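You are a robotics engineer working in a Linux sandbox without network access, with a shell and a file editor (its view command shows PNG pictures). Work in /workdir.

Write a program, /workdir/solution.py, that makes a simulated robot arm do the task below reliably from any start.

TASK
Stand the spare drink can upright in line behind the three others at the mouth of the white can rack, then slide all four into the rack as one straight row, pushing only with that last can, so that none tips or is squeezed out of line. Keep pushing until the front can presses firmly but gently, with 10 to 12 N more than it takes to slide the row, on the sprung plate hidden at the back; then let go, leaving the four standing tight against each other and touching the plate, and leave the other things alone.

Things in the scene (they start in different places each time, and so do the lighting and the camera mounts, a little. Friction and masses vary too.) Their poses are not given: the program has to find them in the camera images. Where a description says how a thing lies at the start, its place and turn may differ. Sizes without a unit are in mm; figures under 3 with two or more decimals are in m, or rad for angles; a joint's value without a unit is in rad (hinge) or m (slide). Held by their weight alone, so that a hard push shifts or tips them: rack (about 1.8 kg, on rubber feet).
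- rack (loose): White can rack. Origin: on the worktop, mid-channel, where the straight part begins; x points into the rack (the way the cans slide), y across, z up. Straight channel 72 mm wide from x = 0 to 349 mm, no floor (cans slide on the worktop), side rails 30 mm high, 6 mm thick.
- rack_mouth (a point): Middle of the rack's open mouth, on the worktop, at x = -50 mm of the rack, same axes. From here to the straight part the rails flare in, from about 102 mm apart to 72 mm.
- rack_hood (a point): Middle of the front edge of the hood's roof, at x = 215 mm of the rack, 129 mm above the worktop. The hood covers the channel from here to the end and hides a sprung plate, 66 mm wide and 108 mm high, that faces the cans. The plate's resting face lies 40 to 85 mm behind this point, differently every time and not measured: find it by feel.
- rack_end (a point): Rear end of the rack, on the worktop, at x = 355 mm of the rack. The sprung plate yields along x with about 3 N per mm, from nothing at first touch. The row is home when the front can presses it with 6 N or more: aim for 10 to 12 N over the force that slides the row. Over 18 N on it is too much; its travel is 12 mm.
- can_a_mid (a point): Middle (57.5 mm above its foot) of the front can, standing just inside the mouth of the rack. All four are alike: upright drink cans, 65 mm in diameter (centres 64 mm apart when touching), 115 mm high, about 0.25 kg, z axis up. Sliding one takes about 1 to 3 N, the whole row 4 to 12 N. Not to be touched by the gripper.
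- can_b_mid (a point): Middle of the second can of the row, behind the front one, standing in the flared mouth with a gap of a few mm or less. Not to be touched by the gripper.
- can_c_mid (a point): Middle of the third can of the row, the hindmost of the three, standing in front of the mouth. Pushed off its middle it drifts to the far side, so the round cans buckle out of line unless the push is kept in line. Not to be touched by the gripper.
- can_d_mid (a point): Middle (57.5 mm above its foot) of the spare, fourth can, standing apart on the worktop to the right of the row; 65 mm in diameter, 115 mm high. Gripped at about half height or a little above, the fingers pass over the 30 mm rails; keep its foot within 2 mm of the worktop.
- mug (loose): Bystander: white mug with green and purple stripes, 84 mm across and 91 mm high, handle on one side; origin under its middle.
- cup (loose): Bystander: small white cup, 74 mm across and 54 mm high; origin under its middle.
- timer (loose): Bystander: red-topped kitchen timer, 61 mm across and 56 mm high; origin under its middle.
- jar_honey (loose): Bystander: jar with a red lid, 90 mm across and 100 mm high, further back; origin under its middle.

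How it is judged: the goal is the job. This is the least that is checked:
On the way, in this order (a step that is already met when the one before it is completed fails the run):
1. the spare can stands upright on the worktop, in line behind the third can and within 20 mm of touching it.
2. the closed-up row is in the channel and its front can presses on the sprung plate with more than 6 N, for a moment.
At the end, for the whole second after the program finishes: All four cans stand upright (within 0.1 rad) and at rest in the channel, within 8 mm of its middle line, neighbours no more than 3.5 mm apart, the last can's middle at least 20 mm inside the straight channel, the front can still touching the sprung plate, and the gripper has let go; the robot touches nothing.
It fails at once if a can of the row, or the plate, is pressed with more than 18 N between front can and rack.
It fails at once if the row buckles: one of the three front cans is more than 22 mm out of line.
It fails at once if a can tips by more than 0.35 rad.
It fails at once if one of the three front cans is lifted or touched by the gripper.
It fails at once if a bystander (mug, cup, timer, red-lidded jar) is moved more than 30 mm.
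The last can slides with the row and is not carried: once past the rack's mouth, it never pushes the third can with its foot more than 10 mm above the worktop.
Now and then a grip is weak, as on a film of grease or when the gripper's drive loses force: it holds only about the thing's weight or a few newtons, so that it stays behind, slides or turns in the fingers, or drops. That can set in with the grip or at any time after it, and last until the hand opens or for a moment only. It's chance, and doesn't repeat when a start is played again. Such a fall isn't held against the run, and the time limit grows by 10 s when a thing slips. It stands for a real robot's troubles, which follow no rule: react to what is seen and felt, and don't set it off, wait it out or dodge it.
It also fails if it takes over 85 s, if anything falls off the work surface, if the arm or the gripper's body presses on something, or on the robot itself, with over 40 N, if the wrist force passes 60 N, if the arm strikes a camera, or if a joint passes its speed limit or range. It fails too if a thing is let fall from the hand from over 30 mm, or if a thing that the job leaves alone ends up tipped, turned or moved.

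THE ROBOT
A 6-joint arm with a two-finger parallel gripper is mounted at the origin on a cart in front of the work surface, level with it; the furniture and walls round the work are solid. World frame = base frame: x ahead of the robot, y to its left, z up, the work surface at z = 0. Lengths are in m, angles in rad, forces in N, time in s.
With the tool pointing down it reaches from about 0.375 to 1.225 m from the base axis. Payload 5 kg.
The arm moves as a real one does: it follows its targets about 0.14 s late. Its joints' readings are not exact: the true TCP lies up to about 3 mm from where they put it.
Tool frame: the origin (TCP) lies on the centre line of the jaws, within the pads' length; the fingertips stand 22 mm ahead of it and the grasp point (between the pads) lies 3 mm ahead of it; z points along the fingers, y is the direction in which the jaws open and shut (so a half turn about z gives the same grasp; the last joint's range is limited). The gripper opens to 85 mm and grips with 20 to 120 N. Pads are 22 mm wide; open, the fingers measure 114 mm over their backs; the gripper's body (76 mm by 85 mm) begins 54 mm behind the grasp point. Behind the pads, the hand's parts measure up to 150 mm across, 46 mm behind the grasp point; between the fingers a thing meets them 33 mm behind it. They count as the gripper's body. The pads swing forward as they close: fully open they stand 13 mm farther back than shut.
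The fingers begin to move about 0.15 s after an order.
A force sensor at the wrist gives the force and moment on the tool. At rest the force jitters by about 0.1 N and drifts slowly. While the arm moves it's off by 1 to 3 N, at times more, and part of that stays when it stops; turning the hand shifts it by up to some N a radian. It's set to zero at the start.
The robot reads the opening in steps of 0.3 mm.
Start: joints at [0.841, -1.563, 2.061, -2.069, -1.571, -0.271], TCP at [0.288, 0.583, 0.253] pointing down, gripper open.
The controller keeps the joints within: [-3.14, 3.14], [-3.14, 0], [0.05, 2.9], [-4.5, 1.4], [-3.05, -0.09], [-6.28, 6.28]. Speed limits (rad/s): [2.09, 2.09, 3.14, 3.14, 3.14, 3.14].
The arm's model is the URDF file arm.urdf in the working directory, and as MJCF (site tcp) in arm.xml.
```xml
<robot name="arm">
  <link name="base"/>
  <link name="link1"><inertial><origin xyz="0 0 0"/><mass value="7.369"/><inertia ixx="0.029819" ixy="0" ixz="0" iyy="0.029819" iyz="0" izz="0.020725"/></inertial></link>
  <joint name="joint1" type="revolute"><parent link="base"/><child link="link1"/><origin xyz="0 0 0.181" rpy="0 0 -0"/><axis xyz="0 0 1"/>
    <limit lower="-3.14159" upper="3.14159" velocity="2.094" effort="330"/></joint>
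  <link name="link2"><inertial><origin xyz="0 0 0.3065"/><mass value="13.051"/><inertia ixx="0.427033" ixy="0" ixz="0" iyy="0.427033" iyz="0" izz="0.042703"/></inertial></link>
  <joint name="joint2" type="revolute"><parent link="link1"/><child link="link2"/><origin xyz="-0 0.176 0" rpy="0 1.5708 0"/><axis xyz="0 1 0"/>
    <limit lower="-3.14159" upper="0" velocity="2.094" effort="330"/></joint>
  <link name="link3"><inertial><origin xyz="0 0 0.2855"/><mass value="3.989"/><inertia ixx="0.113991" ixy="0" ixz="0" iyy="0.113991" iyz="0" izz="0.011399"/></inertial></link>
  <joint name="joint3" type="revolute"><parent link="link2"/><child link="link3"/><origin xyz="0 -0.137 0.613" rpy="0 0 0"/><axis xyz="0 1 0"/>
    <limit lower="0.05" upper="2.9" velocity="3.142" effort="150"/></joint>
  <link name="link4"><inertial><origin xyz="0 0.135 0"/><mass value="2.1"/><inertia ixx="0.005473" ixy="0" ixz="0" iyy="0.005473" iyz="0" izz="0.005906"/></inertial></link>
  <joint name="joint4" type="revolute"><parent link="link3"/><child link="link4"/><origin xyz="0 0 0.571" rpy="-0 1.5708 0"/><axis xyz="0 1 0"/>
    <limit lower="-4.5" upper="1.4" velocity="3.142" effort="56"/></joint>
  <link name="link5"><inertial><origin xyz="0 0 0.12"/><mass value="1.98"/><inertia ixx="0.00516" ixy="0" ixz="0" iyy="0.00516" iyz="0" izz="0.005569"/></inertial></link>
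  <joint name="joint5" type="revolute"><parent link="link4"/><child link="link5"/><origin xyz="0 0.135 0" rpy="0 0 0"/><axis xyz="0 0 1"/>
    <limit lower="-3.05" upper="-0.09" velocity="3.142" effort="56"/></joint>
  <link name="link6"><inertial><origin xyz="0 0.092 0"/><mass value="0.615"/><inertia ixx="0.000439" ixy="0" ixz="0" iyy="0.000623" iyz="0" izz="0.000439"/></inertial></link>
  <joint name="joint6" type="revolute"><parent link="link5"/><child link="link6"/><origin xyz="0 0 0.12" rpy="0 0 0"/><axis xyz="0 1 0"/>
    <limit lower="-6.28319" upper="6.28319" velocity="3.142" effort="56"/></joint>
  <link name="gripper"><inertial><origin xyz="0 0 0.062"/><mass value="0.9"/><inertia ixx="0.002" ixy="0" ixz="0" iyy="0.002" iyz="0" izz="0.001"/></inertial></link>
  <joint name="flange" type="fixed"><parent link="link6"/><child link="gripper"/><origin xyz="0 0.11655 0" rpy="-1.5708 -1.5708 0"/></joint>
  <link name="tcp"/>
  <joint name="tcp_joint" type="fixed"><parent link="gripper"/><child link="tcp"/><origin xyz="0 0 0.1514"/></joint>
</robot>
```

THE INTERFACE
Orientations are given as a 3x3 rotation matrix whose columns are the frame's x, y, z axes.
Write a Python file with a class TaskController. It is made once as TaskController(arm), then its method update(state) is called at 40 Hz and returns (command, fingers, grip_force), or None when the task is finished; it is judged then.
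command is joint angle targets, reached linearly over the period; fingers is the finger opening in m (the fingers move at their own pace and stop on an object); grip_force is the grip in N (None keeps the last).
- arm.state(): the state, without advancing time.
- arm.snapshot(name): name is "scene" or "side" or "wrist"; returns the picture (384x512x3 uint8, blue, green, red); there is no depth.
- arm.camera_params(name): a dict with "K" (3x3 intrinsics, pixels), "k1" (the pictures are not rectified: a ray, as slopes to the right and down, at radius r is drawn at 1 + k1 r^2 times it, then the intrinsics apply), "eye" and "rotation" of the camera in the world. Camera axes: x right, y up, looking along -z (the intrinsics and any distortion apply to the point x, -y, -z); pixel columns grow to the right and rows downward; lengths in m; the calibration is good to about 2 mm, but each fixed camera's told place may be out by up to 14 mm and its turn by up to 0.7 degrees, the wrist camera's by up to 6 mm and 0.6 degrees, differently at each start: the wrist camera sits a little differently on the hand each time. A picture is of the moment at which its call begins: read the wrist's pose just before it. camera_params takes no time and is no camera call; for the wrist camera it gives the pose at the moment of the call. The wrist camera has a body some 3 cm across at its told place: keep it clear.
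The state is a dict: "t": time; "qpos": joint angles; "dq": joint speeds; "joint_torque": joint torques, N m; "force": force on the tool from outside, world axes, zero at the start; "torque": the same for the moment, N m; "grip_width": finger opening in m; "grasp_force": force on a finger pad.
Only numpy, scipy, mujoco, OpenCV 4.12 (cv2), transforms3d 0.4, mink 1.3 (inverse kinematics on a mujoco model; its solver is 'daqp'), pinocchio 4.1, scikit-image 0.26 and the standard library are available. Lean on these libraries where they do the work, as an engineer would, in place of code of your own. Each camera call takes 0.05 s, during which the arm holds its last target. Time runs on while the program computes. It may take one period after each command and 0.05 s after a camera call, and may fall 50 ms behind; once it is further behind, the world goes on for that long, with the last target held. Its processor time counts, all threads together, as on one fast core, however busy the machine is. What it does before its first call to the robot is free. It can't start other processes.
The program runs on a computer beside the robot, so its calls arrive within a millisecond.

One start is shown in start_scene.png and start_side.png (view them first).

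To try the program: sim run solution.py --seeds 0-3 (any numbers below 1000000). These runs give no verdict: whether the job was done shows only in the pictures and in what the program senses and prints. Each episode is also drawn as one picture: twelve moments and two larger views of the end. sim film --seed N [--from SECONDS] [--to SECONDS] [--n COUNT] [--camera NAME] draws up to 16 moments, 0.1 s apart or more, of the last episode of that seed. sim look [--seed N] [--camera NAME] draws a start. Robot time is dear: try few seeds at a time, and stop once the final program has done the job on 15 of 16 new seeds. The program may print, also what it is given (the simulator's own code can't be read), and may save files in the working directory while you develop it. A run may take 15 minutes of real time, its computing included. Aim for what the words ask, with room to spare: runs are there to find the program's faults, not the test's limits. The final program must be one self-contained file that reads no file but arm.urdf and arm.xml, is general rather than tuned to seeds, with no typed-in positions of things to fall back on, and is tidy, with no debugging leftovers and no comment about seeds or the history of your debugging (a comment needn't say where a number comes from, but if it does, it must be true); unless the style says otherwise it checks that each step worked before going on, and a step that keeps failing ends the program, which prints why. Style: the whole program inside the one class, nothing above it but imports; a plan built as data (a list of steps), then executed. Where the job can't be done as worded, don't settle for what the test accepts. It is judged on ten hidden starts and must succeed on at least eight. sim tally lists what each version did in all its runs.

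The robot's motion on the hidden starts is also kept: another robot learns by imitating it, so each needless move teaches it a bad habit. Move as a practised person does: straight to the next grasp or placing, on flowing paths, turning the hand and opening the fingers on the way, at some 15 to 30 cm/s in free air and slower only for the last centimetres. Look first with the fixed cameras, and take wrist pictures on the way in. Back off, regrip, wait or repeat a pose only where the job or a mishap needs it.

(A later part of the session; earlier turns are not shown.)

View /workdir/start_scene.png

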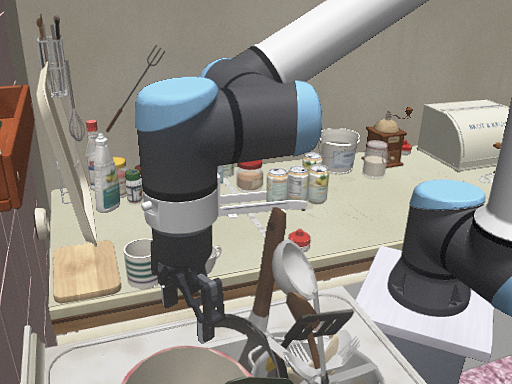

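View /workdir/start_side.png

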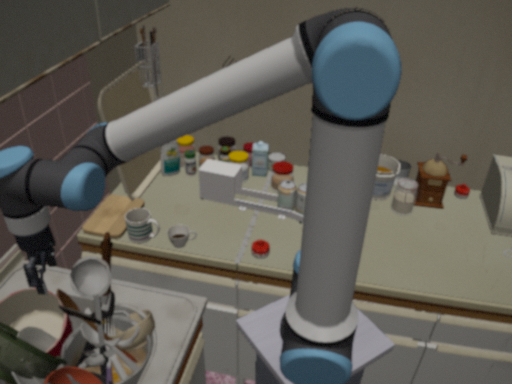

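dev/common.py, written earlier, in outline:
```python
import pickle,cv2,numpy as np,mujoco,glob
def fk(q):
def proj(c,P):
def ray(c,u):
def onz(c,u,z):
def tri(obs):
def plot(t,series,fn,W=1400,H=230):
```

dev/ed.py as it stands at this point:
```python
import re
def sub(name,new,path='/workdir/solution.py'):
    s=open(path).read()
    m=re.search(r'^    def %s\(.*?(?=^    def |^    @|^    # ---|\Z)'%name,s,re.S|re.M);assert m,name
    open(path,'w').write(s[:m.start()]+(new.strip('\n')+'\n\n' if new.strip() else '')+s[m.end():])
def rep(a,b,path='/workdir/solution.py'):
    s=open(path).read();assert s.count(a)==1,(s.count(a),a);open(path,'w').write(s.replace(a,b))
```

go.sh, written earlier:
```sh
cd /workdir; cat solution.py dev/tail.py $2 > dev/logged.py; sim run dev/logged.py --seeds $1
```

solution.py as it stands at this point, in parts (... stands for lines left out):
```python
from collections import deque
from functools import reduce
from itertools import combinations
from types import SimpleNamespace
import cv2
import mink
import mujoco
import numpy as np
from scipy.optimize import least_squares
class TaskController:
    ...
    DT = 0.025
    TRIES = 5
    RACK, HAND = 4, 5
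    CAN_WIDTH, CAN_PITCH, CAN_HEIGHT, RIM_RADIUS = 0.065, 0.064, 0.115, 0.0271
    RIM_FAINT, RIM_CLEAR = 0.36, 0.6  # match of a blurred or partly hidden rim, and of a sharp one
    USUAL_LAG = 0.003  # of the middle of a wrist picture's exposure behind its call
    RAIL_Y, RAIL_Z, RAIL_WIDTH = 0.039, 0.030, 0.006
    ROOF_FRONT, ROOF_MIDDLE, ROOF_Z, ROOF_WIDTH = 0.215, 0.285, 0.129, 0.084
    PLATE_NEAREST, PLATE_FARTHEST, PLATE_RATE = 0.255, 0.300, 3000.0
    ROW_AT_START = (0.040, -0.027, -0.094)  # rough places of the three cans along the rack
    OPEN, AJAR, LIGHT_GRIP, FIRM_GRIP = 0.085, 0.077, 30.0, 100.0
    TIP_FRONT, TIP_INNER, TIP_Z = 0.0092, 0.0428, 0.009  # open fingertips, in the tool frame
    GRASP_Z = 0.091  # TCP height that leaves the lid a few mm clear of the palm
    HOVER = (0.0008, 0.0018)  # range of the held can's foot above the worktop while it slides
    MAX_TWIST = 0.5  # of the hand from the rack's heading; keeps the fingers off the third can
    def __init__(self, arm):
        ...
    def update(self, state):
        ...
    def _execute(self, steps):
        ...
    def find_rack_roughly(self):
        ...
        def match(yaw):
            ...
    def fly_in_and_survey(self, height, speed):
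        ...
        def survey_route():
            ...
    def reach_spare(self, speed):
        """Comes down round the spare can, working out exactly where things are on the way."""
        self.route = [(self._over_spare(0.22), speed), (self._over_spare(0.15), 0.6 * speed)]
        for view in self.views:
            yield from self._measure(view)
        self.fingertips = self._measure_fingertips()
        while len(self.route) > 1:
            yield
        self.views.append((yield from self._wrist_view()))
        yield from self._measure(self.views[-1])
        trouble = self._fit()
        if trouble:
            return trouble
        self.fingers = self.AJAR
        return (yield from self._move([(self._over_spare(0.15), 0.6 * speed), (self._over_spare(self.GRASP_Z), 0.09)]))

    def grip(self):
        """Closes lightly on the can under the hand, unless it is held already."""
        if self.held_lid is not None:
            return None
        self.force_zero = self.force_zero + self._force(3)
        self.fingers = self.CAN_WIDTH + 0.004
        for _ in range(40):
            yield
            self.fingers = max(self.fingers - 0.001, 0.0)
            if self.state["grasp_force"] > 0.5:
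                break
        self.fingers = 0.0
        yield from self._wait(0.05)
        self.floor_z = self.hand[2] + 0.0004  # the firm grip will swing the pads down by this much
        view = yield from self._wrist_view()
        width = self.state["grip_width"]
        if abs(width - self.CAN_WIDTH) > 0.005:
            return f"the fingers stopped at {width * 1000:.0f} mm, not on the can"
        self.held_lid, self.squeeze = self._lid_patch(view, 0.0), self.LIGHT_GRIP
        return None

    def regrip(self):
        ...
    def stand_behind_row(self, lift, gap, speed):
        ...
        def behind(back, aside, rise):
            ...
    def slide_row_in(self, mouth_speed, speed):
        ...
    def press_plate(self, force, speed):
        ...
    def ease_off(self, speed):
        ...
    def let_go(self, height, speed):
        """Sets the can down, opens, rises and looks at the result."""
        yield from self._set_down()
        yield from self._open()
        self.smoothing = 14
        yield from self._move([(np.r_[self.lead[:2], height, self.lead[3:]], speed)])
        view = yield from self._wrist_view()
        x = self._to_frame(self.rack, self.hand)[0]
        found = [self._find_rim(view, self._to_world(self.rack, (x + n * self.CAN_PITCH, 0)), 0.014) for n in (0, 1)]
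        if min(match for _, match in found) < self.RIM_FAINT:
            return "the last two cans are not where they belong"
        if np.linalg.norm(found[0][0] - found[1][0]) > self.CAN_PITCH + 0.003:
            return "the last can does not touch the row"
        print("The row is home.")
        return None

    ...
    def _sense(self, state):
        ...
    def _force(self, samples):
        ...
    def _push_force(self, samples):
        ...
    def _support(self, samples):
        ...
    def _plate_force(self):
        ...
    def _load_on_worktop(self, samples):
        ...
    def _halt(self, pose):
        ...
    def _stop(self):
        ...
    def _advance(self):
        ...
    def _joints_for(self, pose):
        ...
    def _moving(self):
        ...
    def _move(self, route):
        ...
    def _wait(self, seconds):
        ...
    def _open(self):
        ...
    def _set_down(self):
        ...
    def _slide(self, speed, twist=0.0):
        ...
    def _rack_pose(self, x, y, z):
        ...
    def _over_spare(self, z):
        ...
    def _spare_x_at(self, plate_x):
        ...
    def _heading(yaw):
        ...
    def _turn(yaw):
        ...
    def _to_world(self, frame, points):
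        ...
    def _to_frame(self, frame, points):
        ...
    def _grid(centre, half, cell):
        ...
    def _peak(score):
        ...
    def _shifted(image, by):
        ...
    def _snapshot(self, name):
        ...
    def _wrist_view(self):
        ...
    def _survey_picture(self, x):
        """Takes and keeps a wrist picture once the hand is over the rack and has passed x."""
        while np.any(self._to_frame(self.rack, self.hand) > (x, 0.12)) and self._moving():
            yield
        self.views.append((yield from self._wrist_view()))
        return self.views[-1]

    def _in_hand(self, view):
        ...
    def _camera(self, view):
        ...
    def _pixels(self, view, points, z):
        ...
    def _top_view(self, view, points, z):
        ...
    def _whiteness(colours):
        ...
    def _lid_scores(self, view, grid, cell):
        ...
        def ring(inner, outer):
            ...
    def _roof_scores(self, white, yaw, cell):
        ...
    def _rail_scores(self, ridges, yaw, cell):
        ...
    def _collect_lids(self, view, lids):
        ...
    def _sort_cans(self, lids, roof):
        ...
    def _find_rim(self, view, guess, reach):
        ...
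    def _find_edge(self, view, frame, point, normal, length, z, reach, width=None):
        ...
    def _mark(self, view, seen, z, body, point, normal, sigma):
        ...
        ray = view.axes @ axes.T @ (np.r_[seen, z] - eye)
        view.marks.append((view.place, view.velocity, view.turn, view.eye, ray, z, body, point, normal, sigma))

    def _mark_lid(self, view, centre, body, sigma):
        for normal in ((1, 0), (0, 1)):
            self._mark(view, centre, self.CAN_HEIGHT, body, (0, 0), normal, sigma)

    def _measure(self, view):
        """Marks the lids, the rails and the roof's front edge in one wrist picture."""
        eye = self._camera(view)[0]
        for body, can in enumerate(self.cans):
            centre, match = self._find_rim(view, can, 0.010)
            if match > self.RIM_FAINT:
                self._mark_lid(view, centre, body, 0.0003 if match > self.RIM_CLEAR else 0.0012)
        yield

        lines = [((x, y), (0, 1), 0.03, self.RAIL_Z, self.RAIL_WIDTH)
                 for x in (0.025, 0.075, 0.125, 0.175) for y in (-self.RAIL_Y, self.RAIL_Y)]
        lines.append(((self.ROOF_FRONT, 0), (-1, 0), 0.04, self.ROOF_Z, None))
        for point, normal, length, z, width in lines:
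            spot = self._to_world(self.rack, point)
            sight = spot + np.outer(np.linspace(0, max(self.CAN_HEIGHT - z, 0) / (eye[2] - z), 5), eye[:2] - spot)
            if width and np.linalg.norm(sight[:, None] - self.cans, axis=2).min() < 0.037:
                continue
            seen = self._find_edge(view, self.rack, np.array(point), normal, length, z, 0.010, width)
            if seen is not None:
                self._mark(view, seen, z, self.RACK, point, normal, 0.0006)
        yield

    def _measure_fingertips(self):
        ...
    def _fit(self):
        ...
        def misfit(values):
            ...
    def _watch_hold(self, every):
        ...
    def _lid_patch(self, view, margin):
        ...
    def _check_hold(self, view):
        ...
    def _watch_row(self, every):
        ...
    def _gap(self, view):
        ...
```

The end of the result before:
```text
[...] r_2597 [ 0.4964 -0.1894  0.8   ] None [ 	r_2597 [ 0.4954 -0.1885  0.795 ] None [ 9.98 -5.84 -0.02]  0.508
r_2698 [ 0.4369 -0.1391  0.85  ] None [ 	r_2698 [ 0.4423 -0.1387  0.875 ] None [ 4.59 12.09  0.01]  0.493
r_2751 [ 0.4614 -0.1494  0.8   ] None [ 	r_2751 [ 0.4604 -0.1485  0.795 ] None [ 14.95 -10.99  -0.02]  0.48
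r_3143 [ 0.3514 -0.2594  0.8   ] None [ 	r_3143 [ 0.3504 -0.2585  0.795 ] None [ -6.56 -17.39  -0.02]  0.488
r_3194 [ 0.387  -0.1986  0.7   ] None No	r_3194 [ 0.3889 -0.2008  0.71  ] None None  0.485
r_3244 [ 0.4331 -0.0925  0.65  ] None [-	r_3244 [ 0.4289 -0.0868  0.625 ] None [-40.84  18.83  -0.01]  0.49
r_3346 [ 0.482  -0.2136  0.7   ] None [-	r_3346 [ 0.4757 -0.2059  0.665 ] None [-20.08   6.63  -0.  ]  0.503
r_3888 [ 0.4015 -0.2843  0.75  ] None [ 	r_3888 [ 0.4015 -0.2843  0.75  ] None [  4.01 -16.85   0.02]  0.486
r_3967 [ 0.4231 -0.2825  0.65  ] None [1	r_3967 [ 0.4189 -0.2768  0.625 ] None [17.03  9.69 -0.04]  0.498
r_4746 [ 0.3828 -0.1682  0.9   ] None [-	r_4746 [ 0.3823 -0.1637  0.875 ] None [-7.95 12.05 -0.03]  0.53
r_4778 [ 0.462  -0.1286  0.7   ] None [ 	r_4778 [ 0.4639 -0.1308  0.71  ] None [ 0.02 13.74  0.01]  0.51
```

```bash
cd /workdir && sim run solution.py --seeds 203-204
```

```text
seed 203: ran (27.42 s, 0.19 s of it while the program computed)
  peaks (forces smoothed over 0.04 s; joint_speed as a share of its limit): {'wrist_N': 17.46, 'joint_speed': 0.24}
  printed:
    10.9 s, slide_row_in: the can has turned in the fingers
    Pressed the plate with 10.5 N, 3.6 mm past the first touch.
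    The row is home.
seed 204: ran (23.75 s, 0.33 s of it while the program computed)
  peaks (forces smoothed over 0.04 s; joint_speed as a share of its limit): {'wrist_N': 20.37, 'joint_speed': 0.25}
  printed:
    Pressed the plate with 10.5 N, 3.5 mm past the first touch.
    The row is home.
seed 203 drawn, picture: /workdir/pics/film_80_203.png
seed 204 drawn, picture: /workdir/pics/film_80_204.png
2 run
```

View /workdir/pics/film_80_203.png

```bash
cd /workdir && sim film --seed 203 --from 8.5 --to 14.5 --n 16 --camera wrist
```

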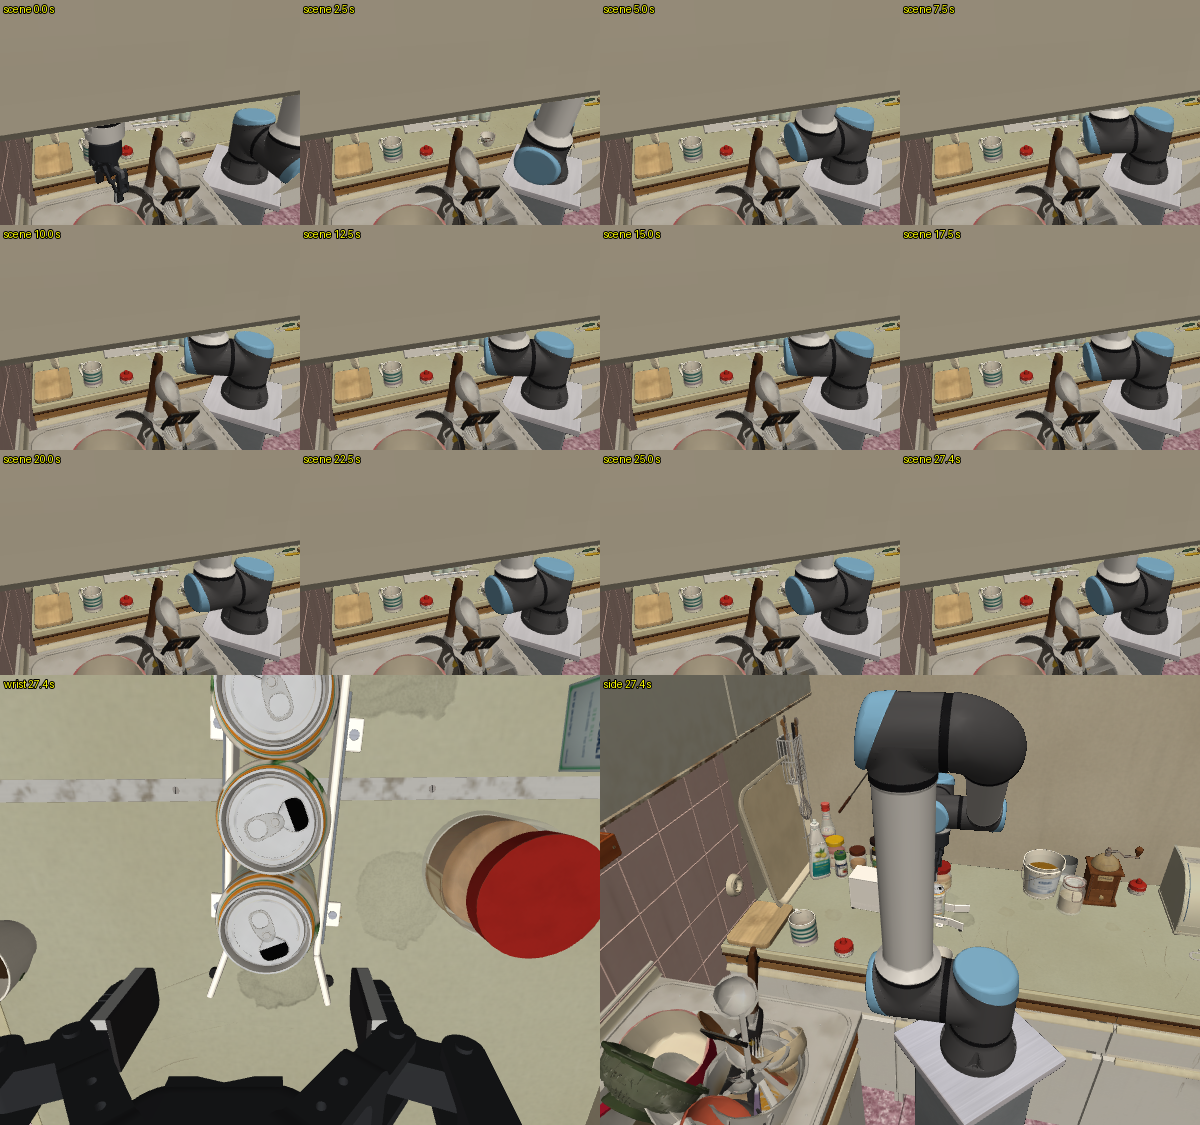

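```text
picture: /workdir/pics/part_0_203.png
```

View /workdir/pics/part_0_203.png

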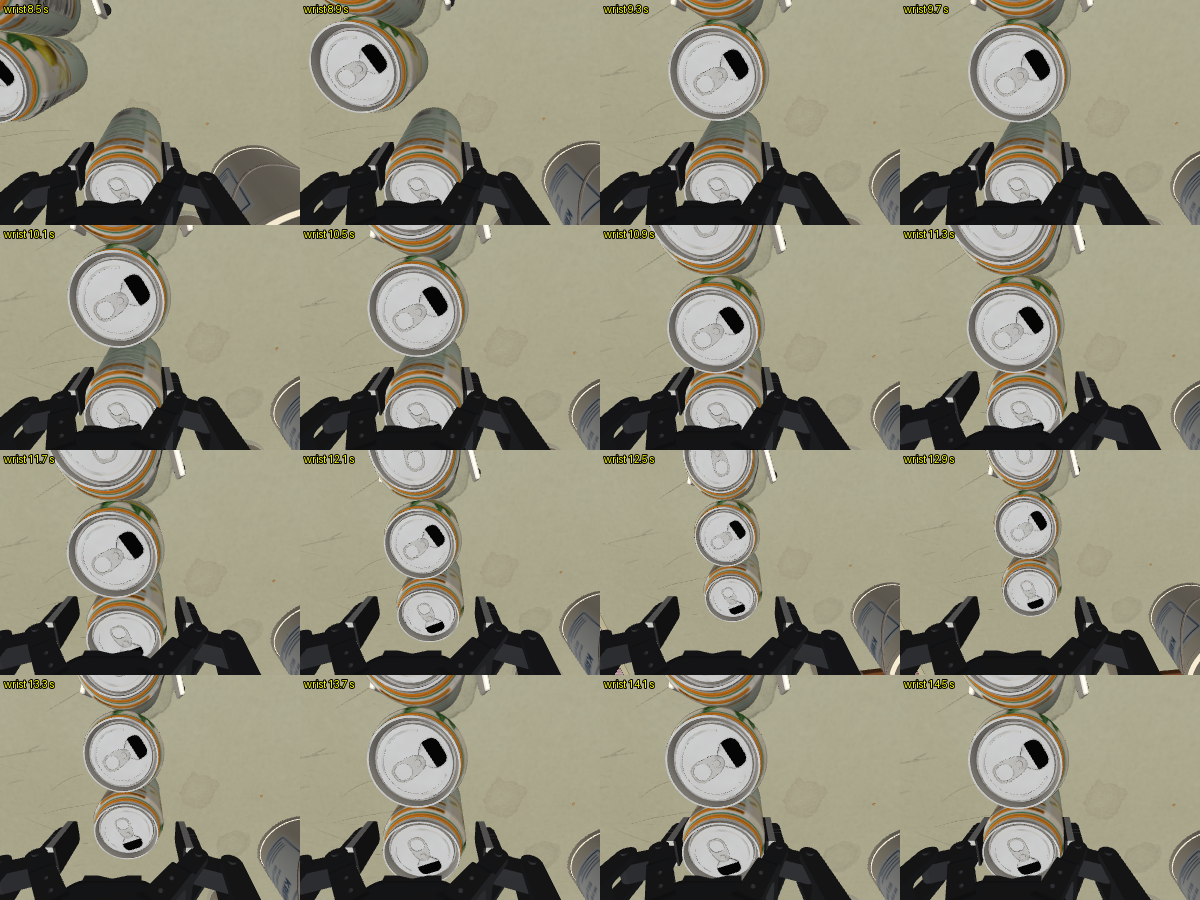

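```bash
cd /workdir && sim film --seed 203 --from 5.4 --to 8.4 --n 16 --camera wrist; cat dev/tail.py dev/sm.py dev/short.py
```

```text
picture: /workdir/pics/part_1_203.png

import pickle as _p, time as _t
_Base=TaskController
class TaskController(_Base):
    def __init__(s,arm):
        super().__init__(arm); s.L=[]; s.V=[]; s.E=[]; s.stepname=''; s.R=[]
        for st in s.plan+s.plan[3]['mend']: st['do']=s._wrap(st['do'])
    def _wrap(s,f):
        def g(**k):
            s.E.append((s.now,f.__name__)); s.stepname=f.__name__
            return (yield from f(**k))
        g.__name__=f.__name__; return g
    def _snapshot(s,n):
        v=super()._snapshot(n); v.t=s.now; v.step=s.stepname; v.name=n; s.V.append(v); return v
    def _find_rim(s,v,*a,**k):
        r=super()._find_rim(v,*a,**k); s.R.append((v.t,v.step,a,r)); return r
    def _check_hold(s,v):
        sc=cv2.matchTemplate(s._lid_patch(v,.005),s.held_lid,cv2.TM_CCOEFF_NORMED); s.R.append((v.t,v.step,(),(s._grid((0,0),.005,.0005)[s._peak(sc)],sc.max()))); return super()._check_hold(v)
    def update(s,st):
        t=_t.process_time()
        try: r=super().update(st)
        except Exception:
            import traceback; traceback.print_exc(); print(traceback.format_exc()); r=None
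        s.L.append(dict(st,hand=s.hand,lead=s.lead.copy(),cpu=_t.process_time()-t,cans=None if s.cans is None else s.cans.copy(),zero=s.force_zero,rack=s.rack))
        if r is None or len(s.L)%200==0:
            key=int(abs(s.V[0].eye[0])*1e5)
            if r is None: print('key',key,[(round(a,1),b) for a,b in s.E])
            _p.dump(dict(L=s.L,V=[vars(v) for v in s.V] if r is None else [],E=s.E,R=s.R,mount=s.mount,rack=s.rack,floor=s.floor_z),open(f'/workdir/data/r_{key}.pkl','wb')) if r is None else None
        return r
from common import *
import sys,os,time
np.set_printoptions(precision=1,floatmode='fixed',linewidth=200)
for f in sorted(glob.glob('/workdir/data/r_*'),key=os.path.getmtime)[-int(sys.argv[1]):]:
    D=pickle.load(open(f,'rb'));rk=D['rack'];c,s=np.cos(rk[2]),np.sin(rk[2]);R=np.array([[c,-s],[s,c]]);E=dict(D['E'][i][::-1] for i in range(len(D['E']))[::-1])
    if 'slide_row_in' not in E: print(f,'early');continue
    L=D['L'];c0=([l for l in L if l['t']>E['grip']][0]['cans']-rk[:2])@R*1e3
    print(f[14:],'rack',(rk*[1e3,1e3,57.3]),'cans',c0.ravel())
    cs=np.array([(r[0]-rk[:2])@R*1e3 for t,st,a,r in D['R'] if st=='slide_row_in' and a]);print('  c_y',cs[:,1]);print('  yaw',np.array([(np.arctan2(v['turn'][1,0],v['turn'][0,0])-rk[2])*57.3 for v in D['V'] if v['step']=='slide_row_in']).round().astype(int))
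    S=[l for l in L if E['slide_row_in']<l['t']<E.get('press_plate',1e9)];F=np.array([np.r_[l['force'][:2]@R,l['force'][2]] for l in S]);X=np.array([(l['hand'][:2]-rk[:2])@R*1e3 for l in S])
    Fs=np.convolve(-F[:,0],np.ones(3)/3,'same');P=[l for l in L if E.get('press_plate',1e9)<l['t']<E.get('let_go',1e9)]
    h=[r for t,st,a,r in D['R'] if not a]
    print(f'  slide Fmed {np.median(Fs):.1f} max {Fs.max():.1f} at {X[Fs.argmax(),0]:.0f} Fy {abs(F[:,1]).max():.1f}; hold min {min(r[1] for r in h):.2f} shift',np.abs([r[0] for r in h]).max(0)*1e3,
      'press Fmax %.1f'%max([-l['force'][:2]@R[:,0] for l in P]+[0]),'hover %.1f'%(max([l['hand'][2]-D['floor'] for l in P]+[0])*1e3),
      'final',np.array([np.r_[(r[0]-rk[:2])@R*1e3,r[1]] for t,st,a,r in D['R'] if st=='let_go' and a]).ravel())
    import sys;sys.path.insert(0,'/workdir');os.chdir('/workdir');from solution import TaskController as T;from types import SimpleNamespace as N
    c=T(None);c.mount=D['mount'];c.rack=rk;v=N(**D['V'][-1]);o=[]
    for x,y,n in[(x,y,(0,1)) for x in(.02,.1,.16) for y in(-.039,.039)]:
        r=c._find_edge(v,rk,np.array([x,y]),n,.02,.03,.012,.006);o.append(np.nan if r is None else (c._to_frame(rk,r)[1]-y)*1e3)
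    print('  rails at end',np.array(o))
_B2=TaskController
class TaskController(_B2):
    def __init__(s,arm):
        super().__init__(arm); s.plan=s.plan[:6]; s.PLATE_NEAREST=.2
```

View /workdir/pics/part_1_203.png

```bash
cd /workdir && bash dev/go.sh 203 dev/short.py; cat dev/rims.py
```

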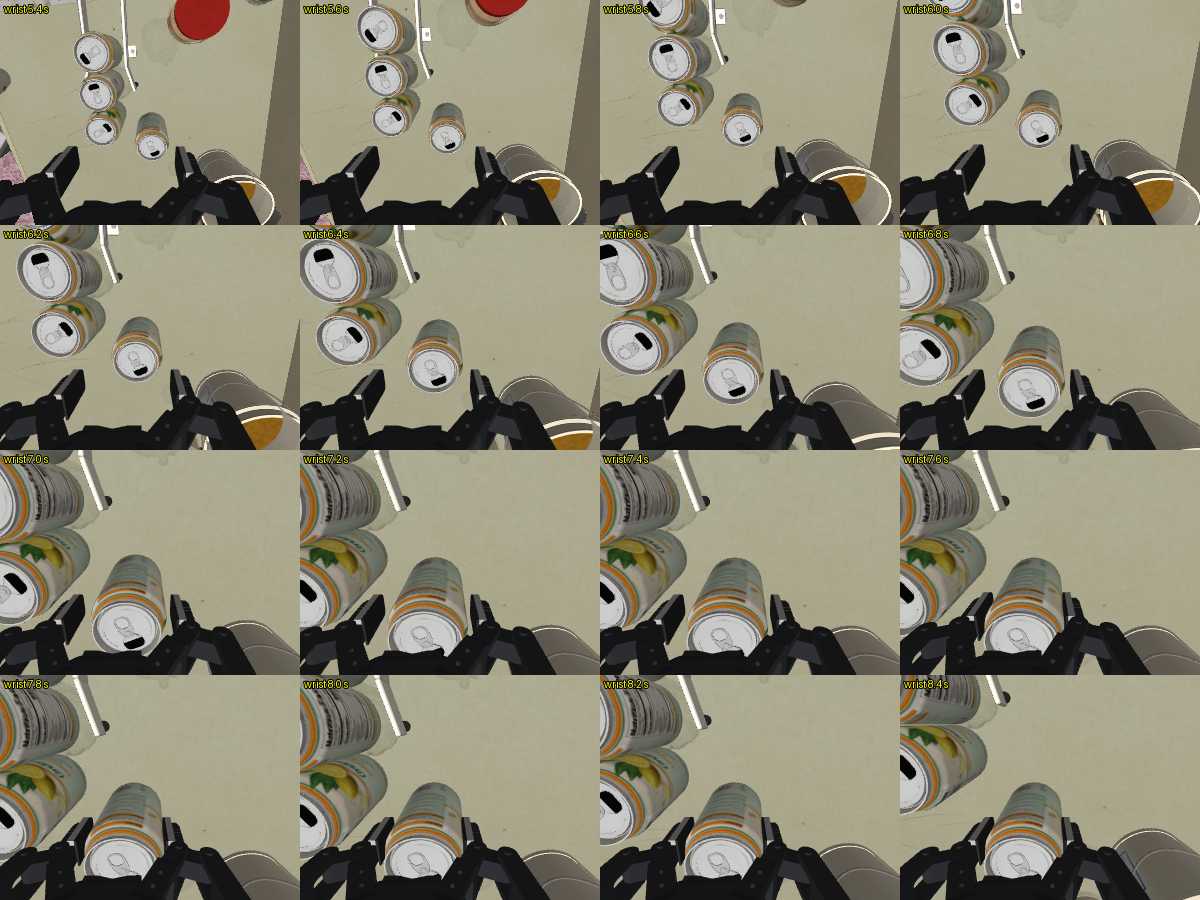

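```text
seed 203: ran (19.84 s, 0.47 s of it while the program computed)
  peaks (forces smoothed over 0.04 s; joint_speed as a share of its limit): {'wrist_N': 10.95, 'joint_speed': 0.24}
  printed:
    10.8 s, slide_row_in: the can has turned in the fingers
    key 57747 [(0.0, 'find_rack_roughly'), (0.3, 'fly_in_and_survey'), (4.8, 'reach_spare'), (7.3, 'grip'), (7.8, 'stand_behind_row'), (10.2, 'slide_row_in'), (10.8, 'regrip'), (14.1, 'slide_row_in')]
seed 203 drawn, picture: /workdir/pics/film_81_203.png
1 run
from common import *
import sys
D=pickle.load(open(f'data/r_{sys.argv[1]}.pkl','rb'));rk=D['rack'];c,s=np.cos(rk[2]),np.sin(rk[2]);R=np.array([[c,-s],[s,c]])
np.set_printoptions(precision=1,floatmode='fixed')
t0=[a for a,b in D['E'] if b=='grip'][0]
print(([l for l in D['L'] if l['t']>t0][0]['cans']-rk[:2])@R*1e3);last=0
for t,st,a,r in D['R']:
    if t>t0:
        if t!=last: print(f'\n{t:.2f} {st[:6]}',([v for v in D['V'] if v['t']==t][0]['place'][:2]-rk[:2])@R*1e3,end=' ');last=t
        print(r[0]*1e3 if np.linalg.norm(r[0])<.1 else (r[0]-rk[:2])@R*1e3,f'{r[1]:.2f}',end=' ')
print()
```

```bash
cd /workdir && cp dev/common.py /tmp/ && PYTHONPATH=dev python dev/rims.py 57747 | head -40; cat > dev/q1.py <<'E'
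from common import *
import sys,os;os.chdir('/workdir');sys.path.insert(0,'/workdir')
from solution import TaskController as T;from types import SimpleNamespace as N
D=pickle.load(open(f'data/r_{sys.argv[1]}.pkl','rb'));rk=D['rack'];c=T(None);c.rack=rk
print('mount',D['mount']*1e3)
np.set_printoptions(precision=1,floatmode='fixed')
for t,st,a,r in D['R']:
    if t<7.4 and a:
        v=[v for v in D['V'] if v['t']==t][0]
        print(f'{t:.2f}',st[:5],c._to_frame(rk,v['place'])*1e3,v['place'][2].round(3),np.linalg.norm(v['velocity']).round(2),c._to_frame(rk,a[0])*1e3,c._to_frame(rk,r[0])*1e3,round(float(r[1]),2))
c.views=[N(**v) for v in D['V'] if v['step'] in('fly_in_and_survey',)]
ft=c._measure_fingertips();print([(m[6],m[7],m[8],-m[4][:2]*0) for m in ft.marks])
for m in ft.marks:
    for mt in (np.zeros(6),D['mount']):
        o=m[2]@(m[3]+mt[:3]);s=m[2]@cv2.Rodrigues(mt[3:])[0]@m[4];print(m[7],m[8],(o+s*(m[5]-o[2])/s[2])*1e3)
g=c._grid((0.01,0),(.03,.07),.0002);cv2.imwrite('pics/g.png',np.hstack([np.clip(c._top_view(ft,g,-c.TIP_Z)*200,0,255).astype(np.uint8),cv2.resize(ft.image,(935,701))]))
E
cd dev; python q1.py 57747
```

View /workdir/pics/g.png

```text
mount [  3.335   -2.4157  -5.3034   1.2249  -4.7352 -10.5973]
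4.16 fly_i [148.5 -12.0] 0.32 0.18 [-96.4  -1.7] [-100.5    2.0] 0.37
4.16 fly_i [148.5 -12.0] 0.32 0.18 [-34.4   3.5] [-34.2   1.2] 0.68
4.16 fly_i [148.5 -12.0] 0.32 0.18 [ 282.4 -222.8] [ 291.7 -224.2] 0.11
4.16 fly_i [148.5 -12.0] 0.32 0.18 [31.1  0.4] [30.6  0.2] 0.78
4.16 fly_i [148.5 -12.0] 0.32 0.18 [ 270.0 -107.5] [ 264.2 -112.0] 0.17
4.16 fly_i [148.5 -12.0] 0.32 0.18 [ 21.1 223.8] [ 17.1 224.1] 0.16
4.43 fly_i [ 99.1 -14.0] 0.32 0.18 [-99.5   0.9] [-100.8    1.0] 0.65
4.43 fly_i [ 99.1 -14.0] 0.32 0.18 [ 217.6 -126.0] [ 215.7 -117.9] 0.24
4.73 fly_i [ 52.8 -26.2] 0.319 0.16 [-135.0  -84.4] [-125.7  -85.4] 0.38
3.11 fly_i [304.0  85.0] 0.319 0.28 [30.6  0.2] [16.5 -1.0] 0.06
3.11 fly_i [304.0  85.0] 0.319 0.28 [-34.2   1.2] [-35.8  -4.6] 0.04
3.11 fly_i [304.0  85.0] 0.319 0.28 [-100.8    1.0] [-100.8    1.0] 0.0
3.11 fly_i [304.0  85.0] 0.319 0.28 [-125.7  -85.4] [-125.7  -85.4] 0.0
3.66 fly_i [237.5   4.6] 0.32 0.18 [30.6  0.2] [32.1  1.1] 0.62
3.66 fly_i [237.5   4.6] 0.32 0.18 [-34.2   1.2] [-27.0   1.8] 0.24
3.66 fly_i [237.5   4.6] 0.32 0.18 [-100.8    1.0] [-104.2   -4.7] 0.02
3.66 fly_i [237.5   4.6] 0.32 0.18 [-125.7  -85.4] [-125.7  -85.4] 0.0
4.16 fly_i [148.5 -12.0] 0.32 0.18 [30.6  0.2] [30.6  0.2] 0.8
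4.16 fly_i [148.5 -12.0] 0.32 0.18 [-34.2   1.2] [-34.2   1.2] 0.69
4.16 fly_i [148.5 -12.0] 0.32 0.18 [-100.8    1.0] [-100.5    2.0] 0.37
4.16 fly_i [148.5 -12.0] 0.32 0.18 [-125.7  -85.4] [-138.2  -85.6] 0.02
4.43 fly_i [ 99.1 -14.0] 0.32 0.18 [30.6  0.2] [29.6 -0.4] 0.87
4.43 fly_i [ 99.1 -14.0] 0.32 0.18 [-34.2   1.2] [-35.1   0.6] 0.81
4.43 fly_i [ 99.1 -14.0] 0.32 0.18 [-100.8    1.0] [-100.8    1.0] 0.66
4.43 fly_i [ 99.1 -14.0] 0.32 0.18 [-125.7  -85.4] [-123.1  -84.2] 0.3
4.73 fly_i [ 52.8 -26.2] 0.319 0.16 [30.6  0.2] [28.8 -1.3] 0.85
4.73 fly_i [ 52.8 -26.2] 0.319 0.16 [-34.2   1.2] [-35.9  -0.2] 0.86
4.73 fly_i [ 52.8 -26.2] 0.319 0.16 [-100.8    1.0] [-101.6    0.1] 0.77
4.73 fly_i [ 52.8 -26.2] 0.319 0.16 [-125.7  -85.4] [-125.4  -85.7] 0.39
5.63 reach [-79.2 -73.5] 0.257 0.2 [30.6  0.2] [26.7 -3.3] 0.87
5.63 reach [-79.2 -73.5] 0.257 0.2 [-34.2   1.2] [-38.4  -2.4] 0.89
5.63 reach [-79.2 -73.5] 0.257 0.2 [-100.8    1.0] [-103.8   -2.2] 0.82
5.63 reach [-79.2 -73.5] 0.257 0.2 [-125.7  -85.4] [-126.8  -91.1] 0.37
[(5, array([ 0.0, -0.0]), (0, 1), array([ 0.0, -0.0])), (5, (0.0092, 0), (1, 0), array([ 0.0, -0.0])), (5, array([0.0, 0.0]), (0, 1), array([0.0, 0.0])), (5, (0.0092, 0), (1, 0), array([0.0, 0.0]))]
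[ 0.0 -0.0] (0, 1) [  0.7 -43.3  -9.0]
[ 0.0 -0.0] (0, 1) [ -0.0 -42.6  -9.0]
(0.0092, 0) (1, 0) [  9.9 -46.3  -9.0]
(0.0092, 0) (1, 0) [  9.6 -45.6  -9.0]
[0.0 0.0] (0, 1) [ 0.7 38.3 -9.0]
[0.0 0.0] (0, 1) [-1.0 42.6 -9.0]
(0.0092, 0) (1, 0) [ 9.9 41.3 -9.0]
(0.0092, 0) (1, 0) [ 8.6 45.8 -9.0]
Traceback (most recent call last):
  File "/workdir/dev/rims.py", line 1, in <module>
    from common import *
  File "/workdir/dev/common.py", line 1, in <module>
    import pickle,cv2,numpy as np,mujoco,glob
ModuleNotFoundError: No module named 'cv2'
```

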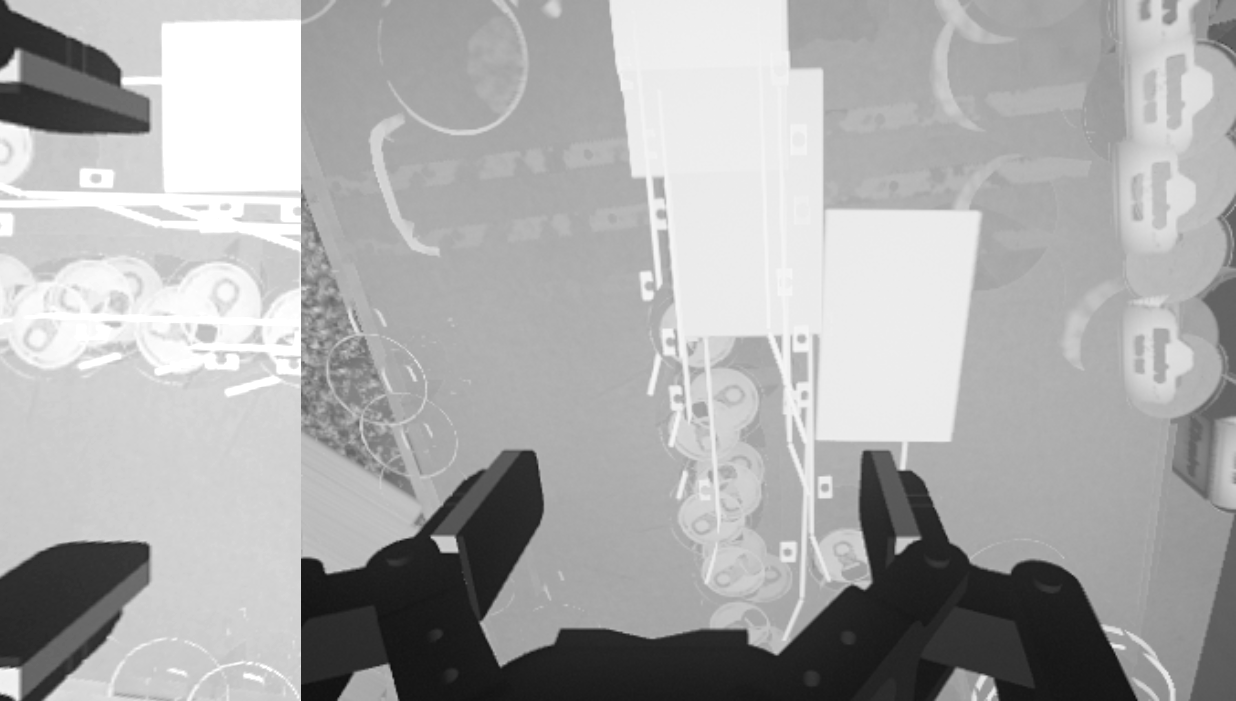

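```bash
cd /workdir/dev && cat > q2.py <<'E'
from common import *
import sys,os,time;os.chdir('/workdir');sys.path.insert(0,'/workdir')
from solution import TaskController as T;from types import SimpleNamespace as N
np.set_printoptions(precision=1,floatmode='fixed')
for f in sorted(glob.glob('data/r_*')):
    D=pickle.load(open(f,'rb'));c=T(None);rk=D['rack']
    V=[v for v in D['V'] if v['step']=='reach_spare']
    if not V: continue
    v=N(**({'velocity':np.zeros(3)}|V[0]));g=[l for l in D['L'] if l['t']<v.t][-1]['cans'][3]
    fit=[l for l in D['L'] if l['t']>v.t+.5][0]['cans'][3]
    t=time.process_time();r=c._find_rim(v,g,.025);t=time.process_time()-t
    print(f,v.place[2].round(3),'guess',(g-fit)*1e3,'wide',(r[0]-fit)*1e3,round(float(r[1]),2),round(t*1e3),'early',[round(float(r[1]),2) for t,st,a,r in D['R'] if st=='fly_in_and_survey' and a and a[1]==.01 and np.linalg.norm(a[0]-g)<.002])
E
python q2.py
```

```text
data/r_1281.pkl 0.278 guess [-5.2 -0.1] wide [-5.0  0.0] 0.88 59 early []
data/r_1296.pkl 0.259 guess [-2.4 -3.8] wide [-1.1 -3.1] 0.83 57 early []
data/r_1497.pkl 0.252 guess [-2.4 -0.3] wide [-0.6 -1.0] 0.84 55 early []
data/r_1983.pkl 0.273 guess [-5.2 -5.4] wide [-3.4 -4.6] 0.72 54 early [0.01, 0.17, 0.29, 0.32, 0.64]
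data/r_2240.pkl 0.259 guess [0.9 1.7] wide [1.1 1.3] 0.86 35 early []
data/r_2361.pkl 0.254 guess [4.9 3.6] wide [5.7 1.6] 0.87 45 early []
data/r_2597.pkl 0.254 guess [-2.6 -5.1] wide [-1.8 -4.3] 0.86 37 early []
data/r_2698.pkl 0.269 guess [1.7 1.1] wide [ 1.5 -0.1] 0.82 56 early [0.0, 0.0, 0.0, 0.08, 0.11, 0.14, 0.29, 0.36, 0.84]
data/r_2751.pkl 0.244 guess [-3.1 -2.0] wide [-1.6 -1.6] 0.85 53 early []
data/r_3143.pkl 0.276 guess [ 5.2 -4.3] wide [ 4.8 -3.8] 0.87 36 early []
data/r_3244.pkl 0.243 guess [-5.3 -3.3] wide [-4.1 -4.5] 0.84 34 early []
data/r_3346.pkl 0.254 guess [-4.1 -1.3] wide [-4.2 -1.5] 0.86 54 early []
data/r_3888.pkl 0.245 guess [2.1 6.0] wide [2.6 3.1] 0.78 54 early [0.0, 0.24, 0.42, 0.53]
data/r_3967.pkl 0.259 guess [-5.8 -6.6] wide [-2.6 -5.3] 0.78 53 early []
data/r_4746.pkl 0.252 guess [-0.4 -3.9] wide [ 1.1 -4.4] 0.85 48 early []
data/r_4778.pkl 0.244 guess [-3.2 -3.1] wide [-2.2 -0.8] 0.85 56 early []
data/r_57747.pkl 0.257 guess [-0.1  3.5] wide [-5.6 -8.8] 0.82 55 early [0.0, 0.0, 0.02, 0.3, 0.39]
```

```bash
cd /workdir/dev && python - <<'E'
from ed import *
rep('''        for view in self.views:
            yield from self._measure(view)
''','''        for view in self.views:
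            yield from self._measure(view, spare_match=self.RIM_CLEAR)
''')
rep('''        self.views.append((yield from self._wrist_view()))
        yield from self._measure(self.views[-1])
''','''        view = yield from self._wrist_view()
        self.views.append(view)
        self.cans[3], _ = self._find_rim(view, self.cans[3], 0.025)  # so far a finger may have half hidden it
        yield
        yield from self._measure(view, spare_match=self.RIM_FAINT)
''')
rep("def _measure(self, view):","def _measure(self, view, spare_match):")
rep('''            if match > self.RIM_FAINT:
                self._mark_lid''','''            if match > (spare_match if body == 3 else self.RIM_FAINT):
                self._mark_lid''')
E
cd .. && sim run solution.py --seeds 203 && sim run solution.py --seeds 400-407
```

```text
seed 203: ran (23.62 s, 0.24 s of it while the program computed)
  peaks (forces smoothed over 0.04 s; joint_speed as a share of its limit): {'wrist_N': 17.47, 'joint_speed': 0.24}
  printed:
    Pressed the plate with 10.6 N, 3.2 mm past the first touch.
    The row is home.
seed 203 drawn, picture: /workdir/pics/film_82_203.png
1 run
seed 400: ran (25.73 s, 0.16 s of it while the program computed)
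  peaks (forces smoothed over 0.04 s; joint_speed as a share of its limit): {'wrist_N': 17.72, 'joint_speed': 0.26}
  printed:
    Pressed the plate with 10.6 N, 3.5 mm past the first touch.
    The row is home.
seed 401: ran (26.85 s, 0.3 s of it while the program computed)
  peaks (forces smoothed over 0.04 s; joint_speed as a share of its limit): {'wrist_N': 14.96, 'joint_speed': 0.28}
  printed:
    The force has stopped growing: more would only slide the rack.
    Pressed the plate with 10.1 N, 4.3 mm past the first touch.
    The row is home.
seed 402: ran (23.4 s, 0.3 s of it while the program computed)
  peaks (forces smoothed over 0.04 s; joint_speed as a share of its limit): {'wrist_N': 17.77, 'joint_speed': 0.26}
  printed:
    Pressed the plate with 10.6 N, 3.5 mm past the first touch.
    The row is home.
seed 403: ran (26.41 s, 0.36 s of it while the program computed)
  peaks (forces smoothed over 0.04 s; joint_speed as a share of its limit): {'wrist_N': 18.92, 'joint_speed': 0.22}
  printed:
    Pressed the plate with 10.5 N, 3.4 mm past the first touch.
    The row is home.
seed 404: ran (23.22 s, 0.35 s of it while the program computed)
  peaks (forces smoothed over 0.04 s; joint_speed as a share of its limit): {'wrist_N': 16.85, 'joint_speed': 0.26}
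  printed:
    Pressed the plate with 10.6 N, 3.2 mm past the first touch.
    The row is home.
seed 405: ran (27.97 s, 0.42 s of it while the program computed)
  peaks (forces smoothed over 0.04 s; joint_speed as a share of its limit): {'wrist_N': 17.6, 'joint_speed': 0.27}
  printed:
    9.1 s, stand_behind_row: the can has slipped in the fingers
    11.3 s, stand_behind_row: the can has slipped in the fingers
    Pressed the plate with 10.6 N, 3.4 mm past the first touch.
    The row is home.
seed 406: ran (24.86 s, 0.31 s of it while the program computed)
  peaks (forces smoothed over 0.04 s; joint_speed as a share of its limit): {'wrist_N': 18.57, 'joint_speed': 0.24}
  printed:
    Pressed the plate with 10.5 N, 3.5 mm past the first touch.
    The row is home.
seed 407: ran (24.43 s, 0.36 s of it while the program computed)
  peaks (forces smoothed over 0.04 s; joint_speed as a share of its limit): {'wrist_N': 19.29, 'joint_speed': 0.25}
  printed:
    The force has stopped growing: more would only slide the rack.
    Pressed the plate with 10.1 N, 4.4 mm past the first touch.
    The row is home.
seed 400 drawn, picture: /workdir/pics/film_90_400.png
seed 401 drawn, picture: /workdir/pics/film_90_401.png
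seed 402 drawn, picture: /workdir/pics/film_90_402.png
seed 403 drawn, picture: /workdir/pics/film_90_403.png
seed 404 drawn, picture: /workdir/pics/film_90_404.png
seed 405 drawn, picture: /workdir/pics/film_90_405.png
seed 406 drawn, picture: /workdir/pics/film_90_406.png
seed 407 drawn, picture: /workdir/pics/film_90_407.png
8 run
```

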